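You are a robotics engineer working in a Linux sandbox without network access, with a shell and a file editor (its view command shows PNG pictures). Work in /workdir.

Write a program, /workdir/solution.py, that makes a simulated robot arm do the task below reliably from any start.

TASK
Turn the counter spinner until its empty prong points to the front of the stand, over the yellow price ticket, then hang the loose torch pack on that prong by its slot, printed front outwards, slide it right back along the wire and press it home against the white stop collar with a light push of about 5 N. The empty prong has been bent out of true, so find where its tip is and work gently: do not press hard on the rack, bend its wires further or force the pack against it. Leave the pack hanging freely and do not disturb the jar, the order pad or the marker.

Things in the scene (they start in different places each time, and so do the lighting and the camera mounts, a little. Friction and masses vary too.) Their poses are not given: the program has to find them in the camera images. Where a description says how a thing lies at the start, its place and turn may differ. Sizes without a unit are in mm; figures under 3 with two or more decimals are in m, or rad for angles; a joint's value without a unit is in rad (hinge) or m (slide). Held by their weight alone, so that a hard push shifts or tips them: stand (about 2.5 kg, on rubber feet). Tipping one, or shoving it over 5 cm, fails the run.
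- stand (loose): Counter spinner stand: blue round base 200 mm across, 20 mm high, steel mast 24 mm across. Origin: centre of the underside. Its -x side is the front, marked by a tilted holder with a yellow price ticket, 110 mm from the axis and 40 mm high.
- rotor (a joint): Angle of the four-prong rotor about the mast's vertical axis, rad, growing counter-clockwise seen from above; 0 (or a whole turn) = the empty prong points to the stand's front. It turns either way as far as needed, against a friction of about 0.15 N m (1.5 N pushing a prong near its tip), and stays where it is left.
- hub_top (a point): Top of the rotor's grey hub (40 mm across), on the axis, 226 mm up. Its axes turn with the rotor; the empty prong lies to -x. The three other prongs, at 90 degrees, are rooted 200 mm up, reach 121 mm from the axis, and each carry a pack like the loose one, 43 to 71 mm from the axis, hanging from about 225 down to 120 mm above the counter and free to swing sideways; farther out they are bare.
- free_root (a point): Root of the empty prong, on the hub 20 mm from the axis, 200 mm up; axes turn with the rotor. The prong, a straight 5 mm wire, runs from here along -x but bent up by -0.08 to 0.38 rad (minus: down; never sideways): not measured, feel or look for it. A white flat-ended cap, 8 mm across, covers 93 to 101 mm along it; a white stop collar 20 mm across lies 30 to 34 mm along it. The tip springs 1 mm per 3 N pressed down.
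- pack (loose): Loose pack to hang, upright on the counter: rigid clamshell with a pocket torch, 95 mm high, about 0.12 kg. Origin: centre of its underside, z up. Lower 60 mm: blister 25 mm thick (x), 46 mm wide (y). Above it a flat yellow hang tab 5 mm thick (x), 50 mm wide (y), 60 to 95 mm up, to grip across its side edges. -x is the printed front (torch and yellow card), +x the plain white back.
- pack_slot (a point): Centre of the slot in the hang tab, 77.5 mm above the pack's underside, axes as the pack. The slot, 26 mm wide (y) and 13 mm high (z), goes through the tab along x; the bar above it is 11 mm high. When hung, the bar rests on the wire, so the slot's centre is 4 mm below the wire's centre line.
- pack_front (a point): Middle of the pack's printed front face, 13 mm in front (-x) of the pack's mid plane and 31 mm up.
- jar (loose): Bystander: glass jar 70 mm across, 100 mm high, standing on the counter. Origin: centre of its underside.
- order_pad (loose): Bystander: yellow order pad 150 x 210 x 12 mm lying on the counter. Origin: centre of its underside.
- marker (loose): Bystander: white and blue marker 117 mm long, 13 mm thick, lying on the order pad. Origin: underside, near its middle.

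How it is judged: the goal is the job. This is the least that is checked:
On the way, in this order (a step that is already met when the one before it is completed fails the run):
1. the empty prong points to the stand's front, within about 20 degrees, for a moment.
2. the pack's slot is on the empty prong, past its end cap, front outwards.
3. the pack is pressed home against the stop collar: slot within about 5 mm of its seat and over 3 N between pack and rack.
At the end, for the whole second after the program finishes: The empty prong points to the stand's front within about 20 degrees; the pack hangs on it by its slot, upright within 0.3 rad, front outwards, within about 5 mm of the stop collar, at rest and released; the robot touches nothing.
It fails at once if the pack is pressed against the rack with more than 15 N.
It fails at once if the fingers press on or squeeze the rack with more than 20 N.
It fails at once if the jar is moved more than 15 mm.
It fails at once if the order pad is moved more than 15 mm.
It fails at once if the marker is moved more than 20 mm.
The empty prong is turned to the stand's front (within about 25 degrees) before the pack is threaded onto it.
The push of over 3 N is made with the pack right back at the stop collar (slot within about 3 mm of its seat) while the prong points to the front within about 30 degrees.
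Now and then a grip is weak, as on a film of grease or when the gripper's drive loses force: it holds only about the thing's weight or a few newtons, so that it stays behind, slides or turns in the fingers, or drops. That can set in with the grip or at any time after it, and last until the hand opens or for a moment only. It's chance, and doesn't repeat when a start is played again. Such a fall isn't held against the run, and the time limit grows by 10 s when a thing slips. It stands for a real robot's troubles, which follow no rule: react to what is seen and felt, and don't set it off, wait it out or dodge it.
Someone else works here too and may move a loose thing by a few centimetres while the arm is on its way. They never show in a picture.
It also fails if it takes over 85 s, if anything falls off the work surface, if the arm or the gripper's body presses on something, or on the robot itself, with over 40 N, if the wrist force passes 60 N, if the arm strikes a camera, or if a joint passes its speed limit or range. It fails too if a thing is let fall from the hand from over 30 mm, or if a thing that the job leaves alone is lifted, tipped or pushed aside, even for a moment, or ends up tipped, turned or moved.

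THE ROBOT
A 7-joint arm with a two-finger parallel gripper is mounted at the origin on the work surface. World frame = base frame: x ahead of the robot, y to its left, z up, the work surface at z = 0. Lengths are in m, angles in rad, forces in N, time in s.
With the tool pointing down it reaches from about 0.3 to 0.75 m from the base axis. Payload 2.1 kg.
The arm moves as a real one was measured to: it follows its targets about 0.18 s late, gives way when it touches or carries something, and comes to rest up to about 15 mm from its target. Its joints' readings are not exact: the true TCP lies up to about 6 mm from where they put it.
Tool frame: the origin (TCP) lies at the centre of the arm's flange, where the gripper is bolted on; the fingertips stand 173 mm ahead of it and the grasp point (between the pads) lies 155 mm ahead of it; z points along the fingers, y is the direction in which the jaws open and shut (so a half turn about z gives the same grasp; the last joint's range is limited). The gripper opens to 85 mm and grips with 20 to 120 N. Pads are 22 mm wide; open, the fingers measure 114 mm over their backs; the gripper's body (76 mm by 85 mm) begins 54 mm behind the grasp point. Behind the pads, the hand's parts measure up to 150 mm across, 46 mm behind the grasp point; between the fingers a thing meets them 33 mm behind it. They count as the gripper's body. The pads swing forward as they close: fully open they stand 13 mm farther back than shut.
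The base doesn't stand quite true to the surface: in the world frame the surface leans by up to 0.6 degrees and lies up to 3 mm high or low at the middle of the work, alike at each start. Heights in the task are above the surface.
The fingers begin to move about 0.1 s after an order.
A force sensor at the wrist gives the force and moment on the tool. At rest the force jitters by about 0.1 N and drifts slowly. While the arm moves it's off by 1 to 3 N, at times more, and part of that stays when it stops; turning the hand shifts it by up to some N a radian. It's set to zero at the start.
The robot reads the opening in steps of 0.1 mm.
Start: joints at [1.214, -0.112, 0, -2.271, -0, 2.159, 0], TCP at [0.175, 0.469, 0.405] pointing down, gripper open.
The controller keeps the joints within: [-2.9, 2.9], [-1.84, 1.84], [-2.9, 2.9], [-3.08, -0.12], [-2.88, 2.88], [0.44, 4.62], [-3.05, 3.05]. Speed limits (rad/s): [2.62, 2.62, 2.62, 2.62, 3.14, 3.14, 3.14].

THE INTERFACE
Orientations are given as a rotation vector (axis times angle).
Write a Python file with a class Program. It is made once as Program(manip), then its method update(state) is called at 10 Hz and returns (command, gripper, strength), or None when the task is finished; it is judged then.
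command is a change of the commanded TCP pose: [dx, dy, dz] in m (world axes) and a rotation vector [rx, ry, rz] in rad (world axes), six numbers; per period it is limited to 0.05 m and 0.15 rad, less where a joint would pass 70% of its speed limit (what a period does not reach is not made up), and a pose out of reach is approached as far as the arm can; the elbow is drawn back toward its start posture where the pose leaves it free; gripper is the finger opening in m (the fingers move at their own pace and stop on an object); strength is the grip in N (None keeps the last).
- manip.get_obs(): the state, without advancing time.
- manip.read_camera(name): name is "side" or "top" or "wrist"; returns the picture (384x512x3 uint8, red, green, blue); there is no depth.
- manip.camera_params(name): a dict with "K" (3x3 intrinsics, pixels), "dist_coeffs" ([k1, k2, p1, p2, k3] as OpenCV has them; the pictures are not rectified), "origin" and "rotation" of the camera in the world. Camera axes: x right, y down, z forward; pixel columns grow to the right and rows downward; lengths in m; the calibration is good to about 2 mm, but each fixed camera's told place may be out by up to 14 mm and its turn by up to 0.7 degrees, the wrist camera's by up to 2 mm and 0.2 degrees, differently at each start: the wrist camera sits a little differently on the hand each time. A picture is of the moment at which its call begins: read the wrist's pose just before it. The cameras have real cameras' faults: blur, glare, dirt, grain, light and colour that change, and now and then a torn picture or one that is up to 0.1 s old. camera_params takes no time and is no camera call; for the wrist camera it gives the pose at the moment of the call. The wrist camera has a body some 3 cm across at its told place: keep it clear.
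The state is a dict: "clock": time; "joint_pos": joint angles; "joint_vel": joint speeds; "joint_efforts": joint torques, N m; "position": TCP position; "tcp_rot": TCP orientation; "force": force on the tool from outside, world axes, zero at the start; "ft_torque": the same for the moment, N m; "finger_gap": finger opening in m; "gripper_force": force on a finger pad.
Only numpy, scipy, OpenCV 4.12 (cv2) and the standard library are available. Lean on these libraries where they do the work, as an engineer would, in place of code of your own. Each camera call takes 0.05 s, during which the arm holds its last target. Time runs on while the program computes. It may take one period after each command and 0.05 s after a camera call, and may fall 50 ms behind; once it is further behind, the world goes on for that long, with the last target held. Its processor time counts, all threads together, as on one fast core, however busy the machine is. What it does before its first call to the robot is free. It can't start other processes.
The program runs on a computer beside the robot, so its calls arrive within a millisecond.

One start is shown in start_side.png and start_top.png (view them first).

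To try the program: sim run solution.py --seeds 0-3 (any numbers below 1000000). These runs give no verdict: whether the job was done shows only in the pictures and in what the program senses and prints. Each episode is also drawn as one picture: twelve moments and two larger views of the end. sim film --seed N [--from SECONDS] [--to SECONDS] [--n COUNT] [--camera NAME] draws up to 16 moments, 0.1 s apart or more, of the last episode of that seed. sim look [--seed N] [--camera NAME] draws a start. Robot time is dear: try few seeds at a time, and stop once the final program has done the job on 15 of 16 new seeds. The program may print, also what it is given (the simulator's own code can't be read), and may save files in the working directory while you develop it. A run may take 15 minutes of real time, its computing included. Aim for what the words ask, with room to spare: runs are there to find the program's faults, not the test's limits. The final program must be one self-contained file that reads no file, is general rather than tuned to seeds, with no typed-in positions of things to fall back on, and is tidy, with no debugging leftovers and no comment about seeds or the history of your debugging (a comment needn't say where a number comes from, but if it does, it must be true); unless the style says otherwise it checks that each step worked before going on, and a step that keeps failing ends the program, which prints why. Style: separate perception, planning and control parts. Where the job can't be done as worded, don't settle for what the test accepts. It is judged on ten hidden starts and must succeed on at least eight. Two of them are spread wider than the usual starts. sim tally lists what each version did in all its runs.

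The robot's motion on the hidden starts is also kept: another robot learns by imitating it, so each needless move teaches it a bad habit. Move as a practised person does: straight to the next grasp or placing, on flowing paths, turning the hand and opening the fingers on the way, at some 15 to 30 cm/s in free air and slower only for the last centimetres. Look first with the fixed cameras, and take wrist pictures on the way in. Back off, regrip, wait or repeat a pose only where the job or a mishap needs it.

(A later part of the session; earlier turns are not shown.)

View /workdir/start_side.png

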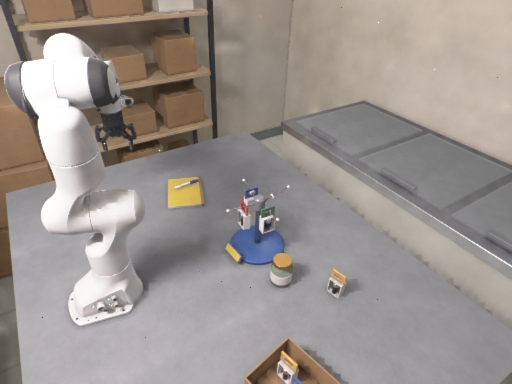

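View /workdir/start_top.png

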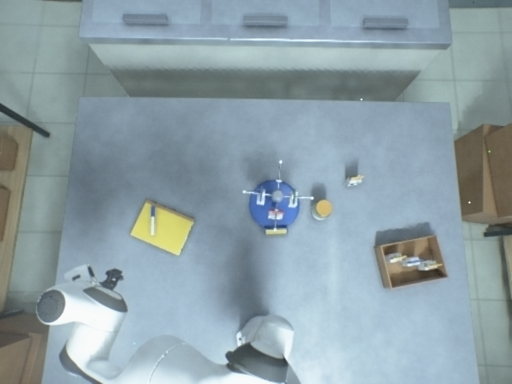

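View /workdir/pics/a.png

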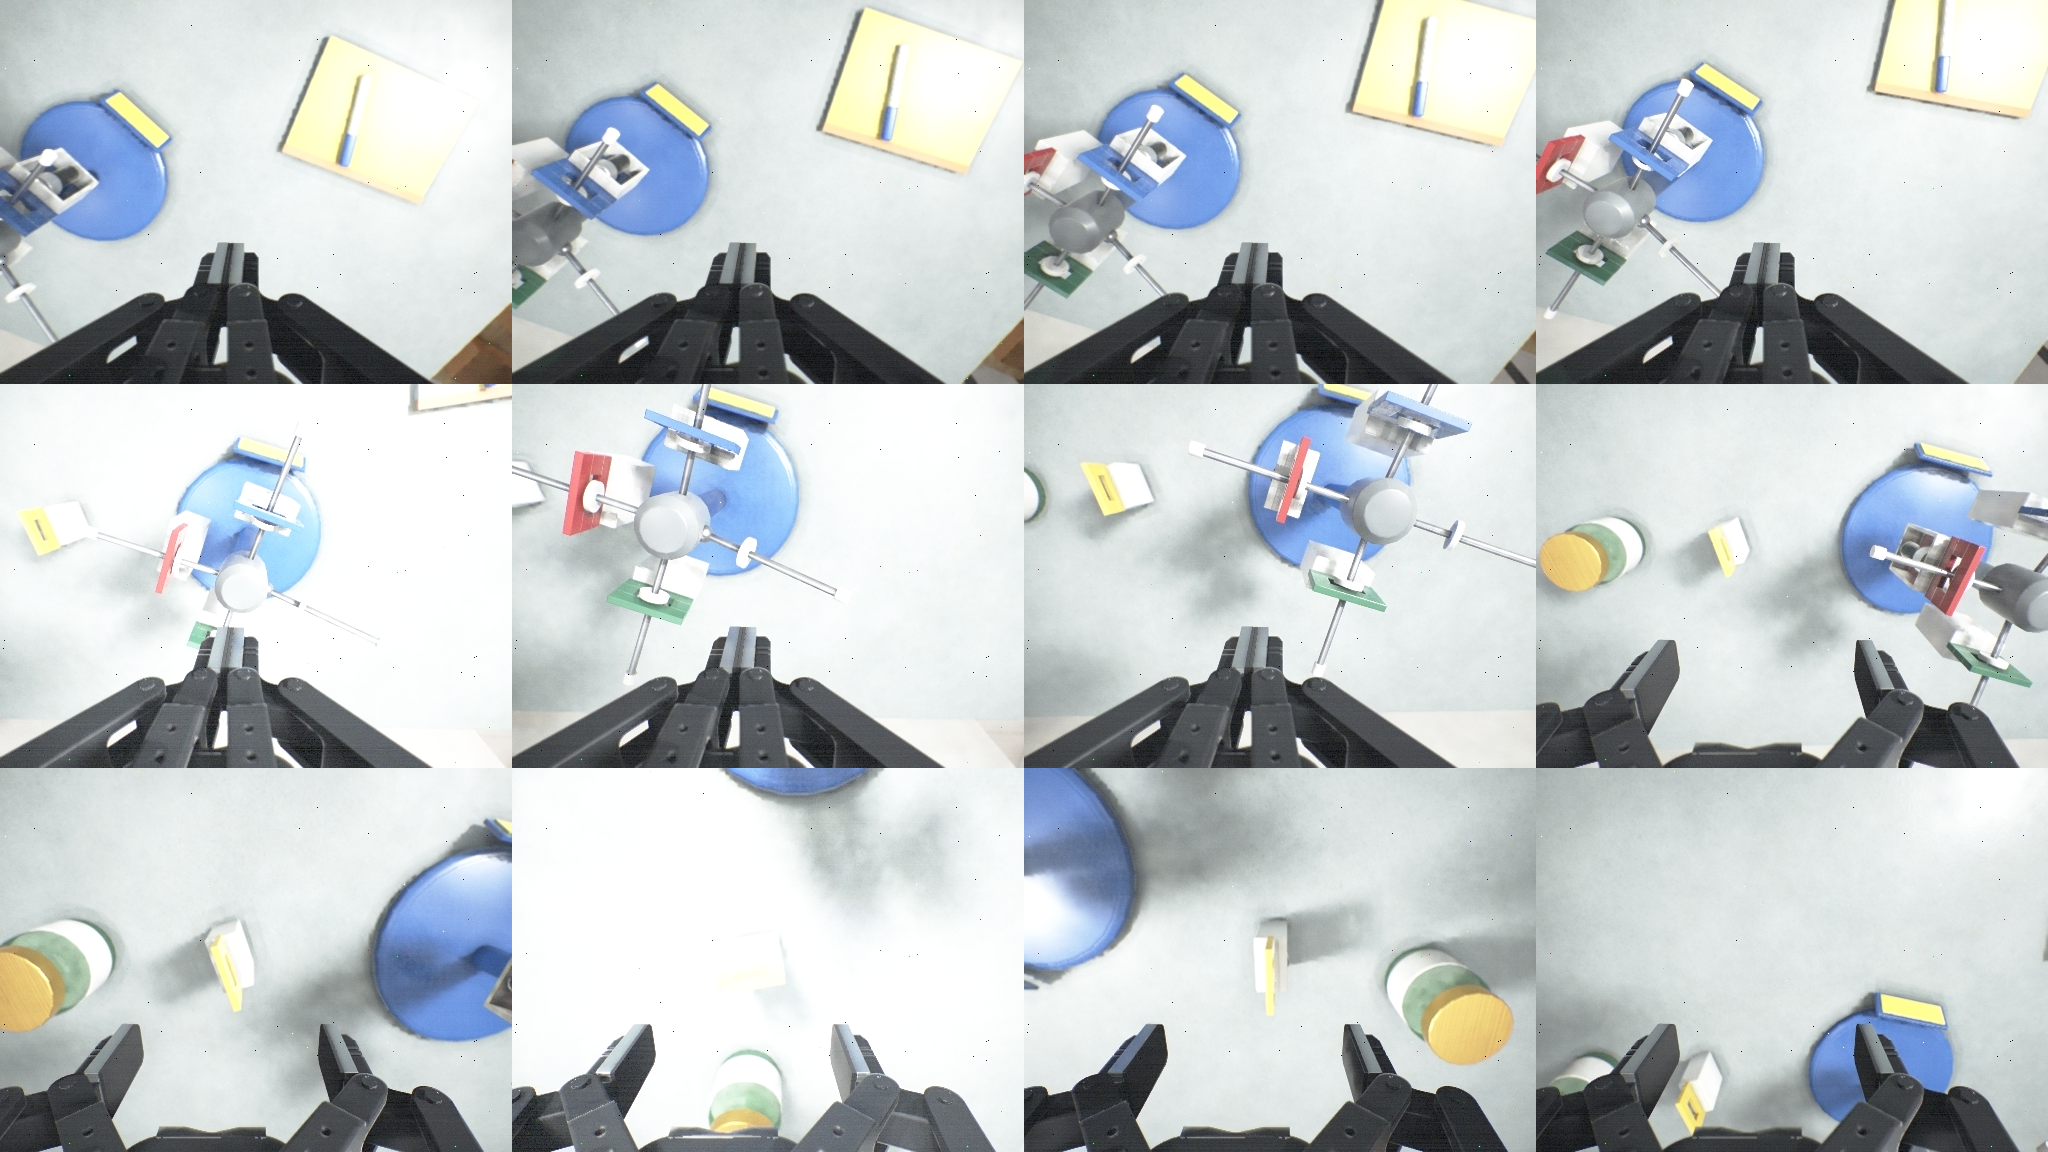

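```bash
cd /workdir; cat >> util.py <<'E'
DH=[(0,.333,0),(0,0,-np.pi/2),(0,.316,np.pi/2),(.0825,0,np.pi/2),(-.0825,.384,-np.pi/2),(0,0,np.pi/2),(.088,.107,np.pi/2)]
def frames(q):
    T=np.eye(4); out=[]
    for (a,d,al),t in zip(DH,q):
        ca,sa,c,s=np.cos(al),np.sin(al),np.cos(t),np.sin(t)
        T=T@np.array([[c,-s,0,a],[s*ca,c*ca,-sa,-sa*d],[s*sa,c*sa,ca,ca*d],[0,0,0,1]]); out.append(T)
    return out
def jac(q):
    F=frames(q); p=F[-1][:3,3]
    return np.array([np.r_[np.cross(T[:3,2],p-T[:3,3]),T[:3,2]] for T in F]).T
E
cat > a.py <<'E'
from util import *
log,pics=pickle.load(open('data/ex.pkl','rb'))
for st,p,r in log[::25]:
    T=frames(st['joint_pos'])[-1]
    print('%.2f'%st['clock'],(T[:3,3]-st['position'])*1000,(Rot.from_matrix(T[:3,:3]).inv()*Rot.from_rotvec(st['tcp_rot'])).as_rotvec(),st['joint_pos'])
t=np.array([l[0]['clock'] for l in log])
for a,b in ((24.2,25.45),(25.45,26.8),(30.85,31.95),(35.95,36.55)):
    i,j=np.argmin(abs(t-a)),np.argmin(abs(t-b))
    d=log[j-1][1]-log[i-1][1]
    J=jac(log[i][0]['joint_pos']); dq=np.linalg.pinv(J)@np.r_[d,0,0,0]
    print(d,log[j][0]['joint_efforts']-log[i][0]['joint_efforts'],'\n   model',(J.T@np.diag([400,400,400,15,15,15])@J+np.diag([40,30,50,25,35,25,10]))@dq,'\n   dq',dq)
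for l in log[232:262]: print(l[0]['joint_efforts'],l[0]['joint_vel'])
for o,p,im in pics[::3]:
    Rt=Rot.from_rotvec(o['tcp_rot']); print(Rt.inv().apply(p['origin']-o['position']),(Rt.inv()*Rot.from_rotvec(p['rotation'])).as_rotvec())
E
python3 a.py
```

```text
0.00 [ 0. -0.  0.] [ 0. -0. -0.] [ 1.214  -0.1121 -0.     -2.27    0.      2.1591  0.    ]
3.10 [ 0. -0.  0.] [ 0. -0.  0.] [ 0.6812  0.1586 -0.2832 -1.7835  0.0309  1.9479  0.0561]
5.65 [ 0. -0.  0.] [ 0. -0.  0.] [ 0.3788  0.2128 -0.1928 -1.7035  0.0323  1.9219  0.1612]
8.25 [0. 0. 0.] [ 0. -0.  0.] [ 0.2517  0.4267 -0.0765 -1.4645  0.0323  1.8971  0.1955]
10.80 [ 0. -0.  0.] [ 0. -0.  0.] [ 0.0086  0.2341 -0.0843 -1.7384  0.0304  1.9592 -0.0555]
13.35 [ 0. -0.  0.] [0. 0. 0.] [-0.1053  0.3003 -0.0738 -1.9213  0.0257  2.2112 -0.1645]
15.90 [-0. -0.  0.] [ 0. -0.  0.] [-0.0639  0.3077 -0.1262 -1.9229  0.0346  2.2213  1.0352]
18.45 [ 0. -0.  0.] [-0. -0.  0.] [-0.0517  0.3077 -0.1397 -1.9242  0.0408  2.2213  2.1801]
21.00 [-0. -0.  0.] [-0. -0.  0.] [-0.1115  0.2227 -0.0472 -2.025   0.0218  2.2298  2.2667]
23.50 [ 0. -0. -0.] [ 0. -0. -0.] [ 0.0015 -0.3637 -0.0221 -2.5462 -0.0045  2.1787  0.0292]
26.05 [-0. -0.  0.] [ 0.  0. -0.] [ 0.0017 -0.3672 -0.0221 -2.5498 -0.0045  2.1786  0.0085]
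28.55 [ 0. -0. -0.] [ 0.  0. -0.] [-0.0003 -0.3984 -0.0193 -2.5775 -0.0045  2.1749  0.0073]
31.05 [-0. -0.  0.] [ 0. -0. -0.] [-0.0038 -0.3984 -0.0154 -2.5658 -0.0045  2.1684  0.0069]
33.55 [ 0. -0.  0.] [ 0. -0. -0.] [-0.005  -0.3859 -0.0143 -2.5762 -0.0045  2.1814  0.0067]
36.05 [ 0. -0.  0.] [ 0.  0. -0.] [-0.0054 -0.3859  0.0032 -2.5762 -0.0045  2.1814  0.0065]
38.55 [-0. -0.  0.] [ 0.  0. -0.] [-0.0277 -0.3859 -0.0097 -2.5762 -0.0045  2.1814 -0.0121]
[0.01 0.   0.  ] [-0.4401  1.2737  0.5894  1.7289  0.2394  0.5218  0.0103] 
   model [ 0.0573  1.2272  0.0291  1.768   0.0298  0.5109 -0.0016] 
   dq [ 0.0006  0.0323 -0.      0.0291  0.0008  0.0033 -0.0002]
[-0.01  0.    0.  ] [-0.4    -1.2647  0.3368 -1.7233  0.1226 -0.5126 -0.0062] 
   model [-0.0573 -1.2271 -0.0291 -1.7681 -0.0298 -0.5109  0.0016] 
   dq [-0.0006 -0.0323  0.     -0.0291 -0.0008 -0.0033  0.0002]
[ 0.     0.    -0.009] [-0.0114  1.9268 -0.0031 -2.1135  0.0205  0.346  -0.0025] 
   model [ 0.0012  1.8194 -0.0173 -1.9845  0.0014  0.3392 -0.0013] 
   dq [ 0.      0.012  -0.0002 -0.0143  0.      0.0263 -0.0001]
[ 0.    -0.006  0.   ] [-0.8918  0.0022 -1.2537  0.0088 -0.233  -0.0036 -0.1165] 
   model [-1.2139  0.0022 -1.3824  0.0007 -0.232   0.0009 -0.1159] 
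   dq [-0.006   0.     -0.0085  0.     -0.0041  0.0001 -0.0116]
[  0.3855 -19.4393  -0.3803  21.4517  -0.0199   1.9083  -0.538 ] [ 0.0005  0.0006  0.0007  0.0003 -0.001   0.0012 -0.0027]
[  0.3463 -19.395   -0.3233  21.5111   0.0131   1.9269  -0.5245] [-0.001  -0.0006  0.0019  0.002  -0.001   0.001  -0.0011]
[  0.2838 -19.2393  -0.2623  21.6892   0.0331   1.9868  -0.534 ] [-0.0017  0.0014 -0.0031  0.0029  0.0004  0.0011 -0.0043]
[  0.2461 -19.1273  -0.206   21.8601   0.0613   2.0379  -0.5262] [ 0.0012 -0.0001  0.0008 -0.0013  0.0005  0.0007 -0.001 ]
[  0.2056 -18.9919  -0.1445  22.0357   0.0748   2.0953  -0.5357] [-0.0006 -0.001  -0.0006  0.0002  0.0005 -0.0005 -0.0027]
[  0.1656 -18.8622  -0.0945  22.2007   0.1004   2.134   -0.5332] [ 0.0001  0.0002  0.001  -0.0003  0.0004  0.0006 -0.0019]
[  0.1401 -18.7388  -0.0528  22.3784   0.1221   2.1911  -0.535 ] [-0.0009  0.0001 -0.0003  0.0006 -0.0021 -0.0011 -0.0033]
[  0.1029 -18.6138   0.0058  22.5521   0.1406   2.2428  -0.5314] [ 0.0006  0.0004  0.0013  0.0005 -0.0016 -0.0015 -0.0045]
[  0.0814 -18.4907   0.0434  22.7232   0.158    2.298   -0.5384] [ 0.0015 -0.0018  0.     -0.0002  0.0005 -0.0005 -0.0028]
[  0.033  -18.3593   0.09    22.8999   0.1801   2.3519  -0.5314] [-0.0001 -0.0012 -0.0006 -0.0011  0.0004  0.0018 -0.0002]
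[ -0.005  -18.2446   0.1426  23.0773   0.1938   2.3928  -0.5246] [-0.0004  0.0014  0.0018 -0.0009 -0.0006  0.0016  0.    ]
[ -0.0211 -18.1654   0.1709  23.183    0.2061   2.4292  -0.5306] [-0.0009  0.0011 -0.0013  0.0005 -0.0009 -0.0008 -0.0017]
[ -0.0546 -18.1656   0.2092  23.1806   0.2196   2.4301  -0.5278] [ 0.0007 -0.0014  0.0007 -0.0015  0.0013  0.0004 -0.0013]
[ -0.1008 -18.1699   0.2538  23.1858   0.2354   2.4285  -0.5383] [-0.0007 -0.0001  0.0001  0.     -0.0016 -0.0011 -0.0004]
[ -0.1205 -18.2219   0.2914  23.1096   0.2464   2.4163  -0.5421] [ 0.0016  0.0008  0.0006 -0.001   0.0011  0.0013 -0.0011]
[ -0.1657 -18.3508   0.3188  22.939    0.2552   2.3596  -0.5321] [-0.      0.001  -0.0003  0.0001 -0.     -0.001  -0.0022]
[ -0.2027 -18.4644   0.3398  22.7619   0.2608   2.3036  -0.5399] [-0.0014 -0.0027  0.0002  0.0034 -0.0011  0.0013 -0.0004]
[ -0.2224 -18.5909   0.3692  22.5774   0.2708   2.2485  -0.5321] [-0.0001 -0.0005  0.0011  0.0017  0.0007 -0.0021 -0.0015]
[ -0.26   -18.7195   0.3928  22.4011   0.2838   2.2062  -0.5386] [-0.0015 -0.0019  0.0003  0.0009  0.0009  0.0017 -0.0012]
[ -0.2987 -18.837    0.4141  22.242    0.2833   2.1572  -0.5361] [-0.      0.0013  0.0005  0.0011  0.0015 -0.0001  0.0002]
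[ -0.3235 -18.9748   0.4404  22.0565   0.2943   2.0983  -0.5384] [ 0.0015  0.      0.0015  0.001  -0.0011  0.0007  0.0003]
[ -0.3618 -19.0953   0.468   21.902    0.3027   2.0472  -0.5376] [ 0.0024 -0.0001 -0.0017 -0.0002 -0.0008  0.0004 -0.0003]
[ -0.3939 -19.2204   0.4855  21.7209   0.3138   1.9922  -0.5309] [ 0.0002 -0.0012 -0.0005 -0.0014  0.0009 -0.0011  0.0006]
[ -0.4122 -19.3529   0.4979  21.5488   0.3209   1.9415  -0.5249] [ 0.0004  0.0005 -0.0001  0.0014  0.0016  0.0006 -0.0012]
[ -0.4432 -19.4316   0.5332  21.4566   0.3214   1.9092  -0.5282] [ 0.0003  0.0004  0.0005 -0.0001 -0.0001  0.0001  0.0004]
[ -0.4546 -19.4303   0.546   21.4573   0.3422   1.9175  -0.534 ] [ 0.0008 -0.0001  0.0012 -0.0004  0.0012 -0.0001  0.0016]
[ -0.4766 -19.4315   0.5691  21.4549   0.347    1.9035  -0.5292] [-0.0004 -0.0004 -0.0004  0.0003  0.001  -0.0017 -0.0028]
[ -0.4925 -19.4956   0.5942  21.3929   0.3489   1.89    -0.5366] [ 0.001  -0.0007  0.0004 -0.0021 -0.0006  0.0012 -0.0007]
[ -0.5299 -19.6195   0.5902  21.3944   0.3574   1.8764  -0.5355] [-0.0003 -0.0048  0.     -0.0079 -0.001   0.0013 -0.0013]
[ -0.5621 -19.6231   0.5888  21.423    0.359    1.8628  -0.5339] [ 0.0022 -0.0177  0.0027 -0.0192  0.0011  0.0002  0.0017]
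[-0.0844 -0.0143  0.0306] [-0.2603  0.2599 -1.5545]
[-0.0844 -0.0143  0.0306] [-0.2603  0.2599 -1.5545]
[-0.0844 -0.0143  0.0306] [-0.2603  0.2599 -1.5545]
[-0.0844 -0.0143  0.0306] [-0.2603  0.2599 -1.5545]
[-0.0844 -0.0143  0.0306] [-0.2603  0.2599 -1.5545]
[-0.0844 -0.0143  0.0306] [-0.2603  0.2599 -1.5545]
[-0.0844 -0.0143  0.0306] [-0.2603  0.2599 -1.5545]
```

```bash
cd /workdir; cat > a.py <<'E'
from util import *
log,pics=pickle.load(open('data/ex.pkl','rb'))
q0=log[0][0]['joint_pos']
KX=np.diag([400,400,400,15,15,15]);KQ=np.diag([40,30,50,25,35,25,10])
DX=np.diag([37,37,37,2,2,2]);DQ=np.diag([4,6,5,5,3,2,1])
def qcmd(g):
    q=q0.copy(); out=[]
    for st,p,r in log:
        J=jac(q); Jp=np.linalg.pinv(J); q=q+g*(np.eye(7)-Jp@J)@(q0-q)
        for _ in range(3):
            T=frames(q)[-1]; e=np.r_[p-T[:3,3],(Rot.from_rotvec(r)*Rot.from_matrix(T[:3,:3]).inv()).as_rotvec()]
            q=q+np.linalg.pinv(jac(q))@e
        out.append(q)
    return np.array(out)
Q=np.array([l[0]['joint_pos'] for l in log]);V=np.array([l[0]['joint_vel'] for l in log]);E=np.array([l[0]['joint_efforts'] for l in log]);t=np.array([l[0]['clock'] for l in log])
Js=[jac(q) for q in Q]
# gravity regressor
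G=[]
for q in Q:
    F=frames(q); A=np.zeros((7,28))
    for k in range(7):
        for j in range(k+1):
            z=F[j][:3,2]; A[j,4*k]=np.cross(z,F[k][:3,3]-F[j][:3,3])[2]
            for a in range(3): A[j,4*k+1+a]=np.cross(z,F[k][:3,a])[2]
    G.append(A)
G=np.array(G)
mov=abs(V)>0.006
A=np.concatenate([G,np.sign(V)[:,:,None]*np.eye(7),V[:,:,None]*np.eye(7),np.gradient(V,t,axis=0)[:,:,None]*np.eye(7)],2)
x=np.linalg.lstsq(A[mov],E[mov],rcond=1e-6)[0]; print('Fc',x[28:35],'Fv',x[35:42],'M',x[42:]); r=(A@x-E); print([r[mov[:,j],j].std().round(2) for j in range(7)])
grav=G@x[:28]
for g in (0.02,0.03,0.05,0.08,0.1):
  QC=qcmd(g); Qp=np.vstack([q0,QC[:-1]]); Qpp=np.vstack([q0,Qp[:-1]])
  for w in (0,.2,.5):
    tau=np.array([(J.T@KX@J+KQ)@(c-q)-(J.T@DX@J+DQ)@v for J,c,q,v in zip(Js,(1-w)*Qp+w*Qpp,Q,V)])
    r=E-grav-tau; print(g,w,r.std(0),r.mean(0))
for j in range(7):
    print(j,[ (E-grav)[(abs(V[:,j])>a)&(abs(V[:,j])<b),j].__abs__().mean().round(2) for a,b in ((.004,.015),(.015,.05),(.05,.15),(.15,2))])
E
python3 a.py 2>&1 | grep -v Warn
```

```text
  print(j,[ (E-grav)[(abs(V[:,j])>a)&(abs(V[:,j])<b),j].__abs__().mean().round(2) for a,b in ((.004,.015),(.015,.05),(.05,.15),(.15,2))])
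  ret = ret.dtype.type(ret / rcount)
Fc [0.8877 1.1917 0.6429 1.2722 1.125  0.4317 0.5322] Fv [-3.2756 -0.5246 -2.1511  0.2812 -3.9167 -0.1316 -0.0636] M [ 2.3182  1.4365  1.4711  0.0332  0.1613 -0.0021  0.0342]
[np.float64(0.32), np.float64(0.14), np.float64(0.35), np.float64(0.15), np.float64(0.07), np.float64(0.05), np.float64(0.02)]
0.02 0 [ 9.1273 11.4189  9.4286  7.3138  9.1858  2.374   1.7628] [-19.3052  -0.3021  26.0549   0.0373   1.2967   0.9593  -0.4342]
0.02 0.2 [ 8.857  11.3962  9.6493  7.2965  9.1634  2.3752  1.7509] [-19.4113  -0.3133  25.9564   0.0317   1.2845   0.9591  -0.4241]
0.02 0.5 [ 8.4633 11.3714  9.9969  7.275   9.1342  2.3777  1.7666] [-19.5704  -0.3302  25.8086   0.0232   1.2662   0.9588  -0.4089]
0.03 0 [ 8.7051 10.6443  9.1148  6.7822  8.716   2.2767  1.672 ] [-18.5368  -0.6681  25.1369   0.3095   0.9985   0.9493  -0.3651]
0.03 0.2 [ 8.4331 10.622   9.3313  6.7641  8.6931  2.2779  1.657 ] [-18.6431  -0.679   25.0385   0.3036   0.9865   0.9491  -0.355 ]
0.03 0.5 [ 8.0372 10.5979  9.6736  6.7415  8.6631  2.2803  1.6703] [-18.8026  -0.6953  24.8908   0.2948   0.9685   0.9487  -0.3398]
0.05 0 [8.3437 9.9735 8.8183 6.3291 8.3256 2.1816 1.6026] [-17.9139  -0.916   24.3648   0.4971   0.7815   0.9354  -0.3128]
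0.05 0.2 [8.0715 9.9523 9.0304 6.3096 8.3027 2.1828 1.5838] [-18.0203  -0.9264  24.2664   0.491    0.7696   0.9351  -0.3027]
0.05 0.5 [7.6755 9.9299 9.3674 6.2853 8.2728 2.1852 1.5932] [-18.1799  -0.9421  24.1187   0.4818   0.7518   0.9346  -0.2876]
0.08 0 [8.1344 9.5951 8.6389 6.0802 8.112  2.1224 1.5713] [-17.5694  -1.027   23.9204   0.5828   0.6779   0.9251  -0.2867]
0.08 0.2 [7.8642 9.5757 8.8469 6.0594 8.0898 2.1235 1.5491] [-17.6758  -1.0371  23.822    0.5765   0.6662   0.9248  -0.2766]
0.08 0.5 [7.4715 9.5558 9.1789 6.0334 8.0608 2.1258 1.5543] [-17.8353  -1.0522  23.6744   0.5671   0.6485   0.9243  -0.2615]
0.1 0 [8.061  9.4783 8.5785 6.0053 8.0456 2.1036 1.5637] [-17.4554  -1.0598  23.7702   0.6082   0.6474   0.922   -0.2787]
0.1 0.2 [7.7925 9.4599 8.7843 5.984  8.0238 2.1046 1.5399] [-17.5617  -1.0697  23.6718   0.6018   0.6357   0.9217  -0.2687]
0.1 0.5 [7.4023 9.4415 9.1135 5.9572 7.9955 2.1069 1.5432] [-17.7212  -1.0846  23.5243   0.5923   0.6181   0.9211  -0.2536]
0 [np.float64(0.78), np.float64(0.79), np.float64(0.78), np.float64(0.84)]
1 [np.float64(1.12), np.float64(1.18), np.float64(1.1), np.float64(1.13)]
2 [np.float64(0.64), np.float64(0.62), np.float64(0.62), np.float64(0.74)]
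3 [np.float64(1.28), np.float64(1.28), np.float64(1.27), np.float64(1.35)]
4 [np.float64(1.06), np.float64(1.03), np.float64(0.92), np.float64(nan)]
5 [np.float64(0.45), np.float64(0.43), np.float64(0.4), np.float64(0.44)]
6 [np.float64(0.53), np.float64(0.53), np.float64(0.52), np.float64(0.49)]
```

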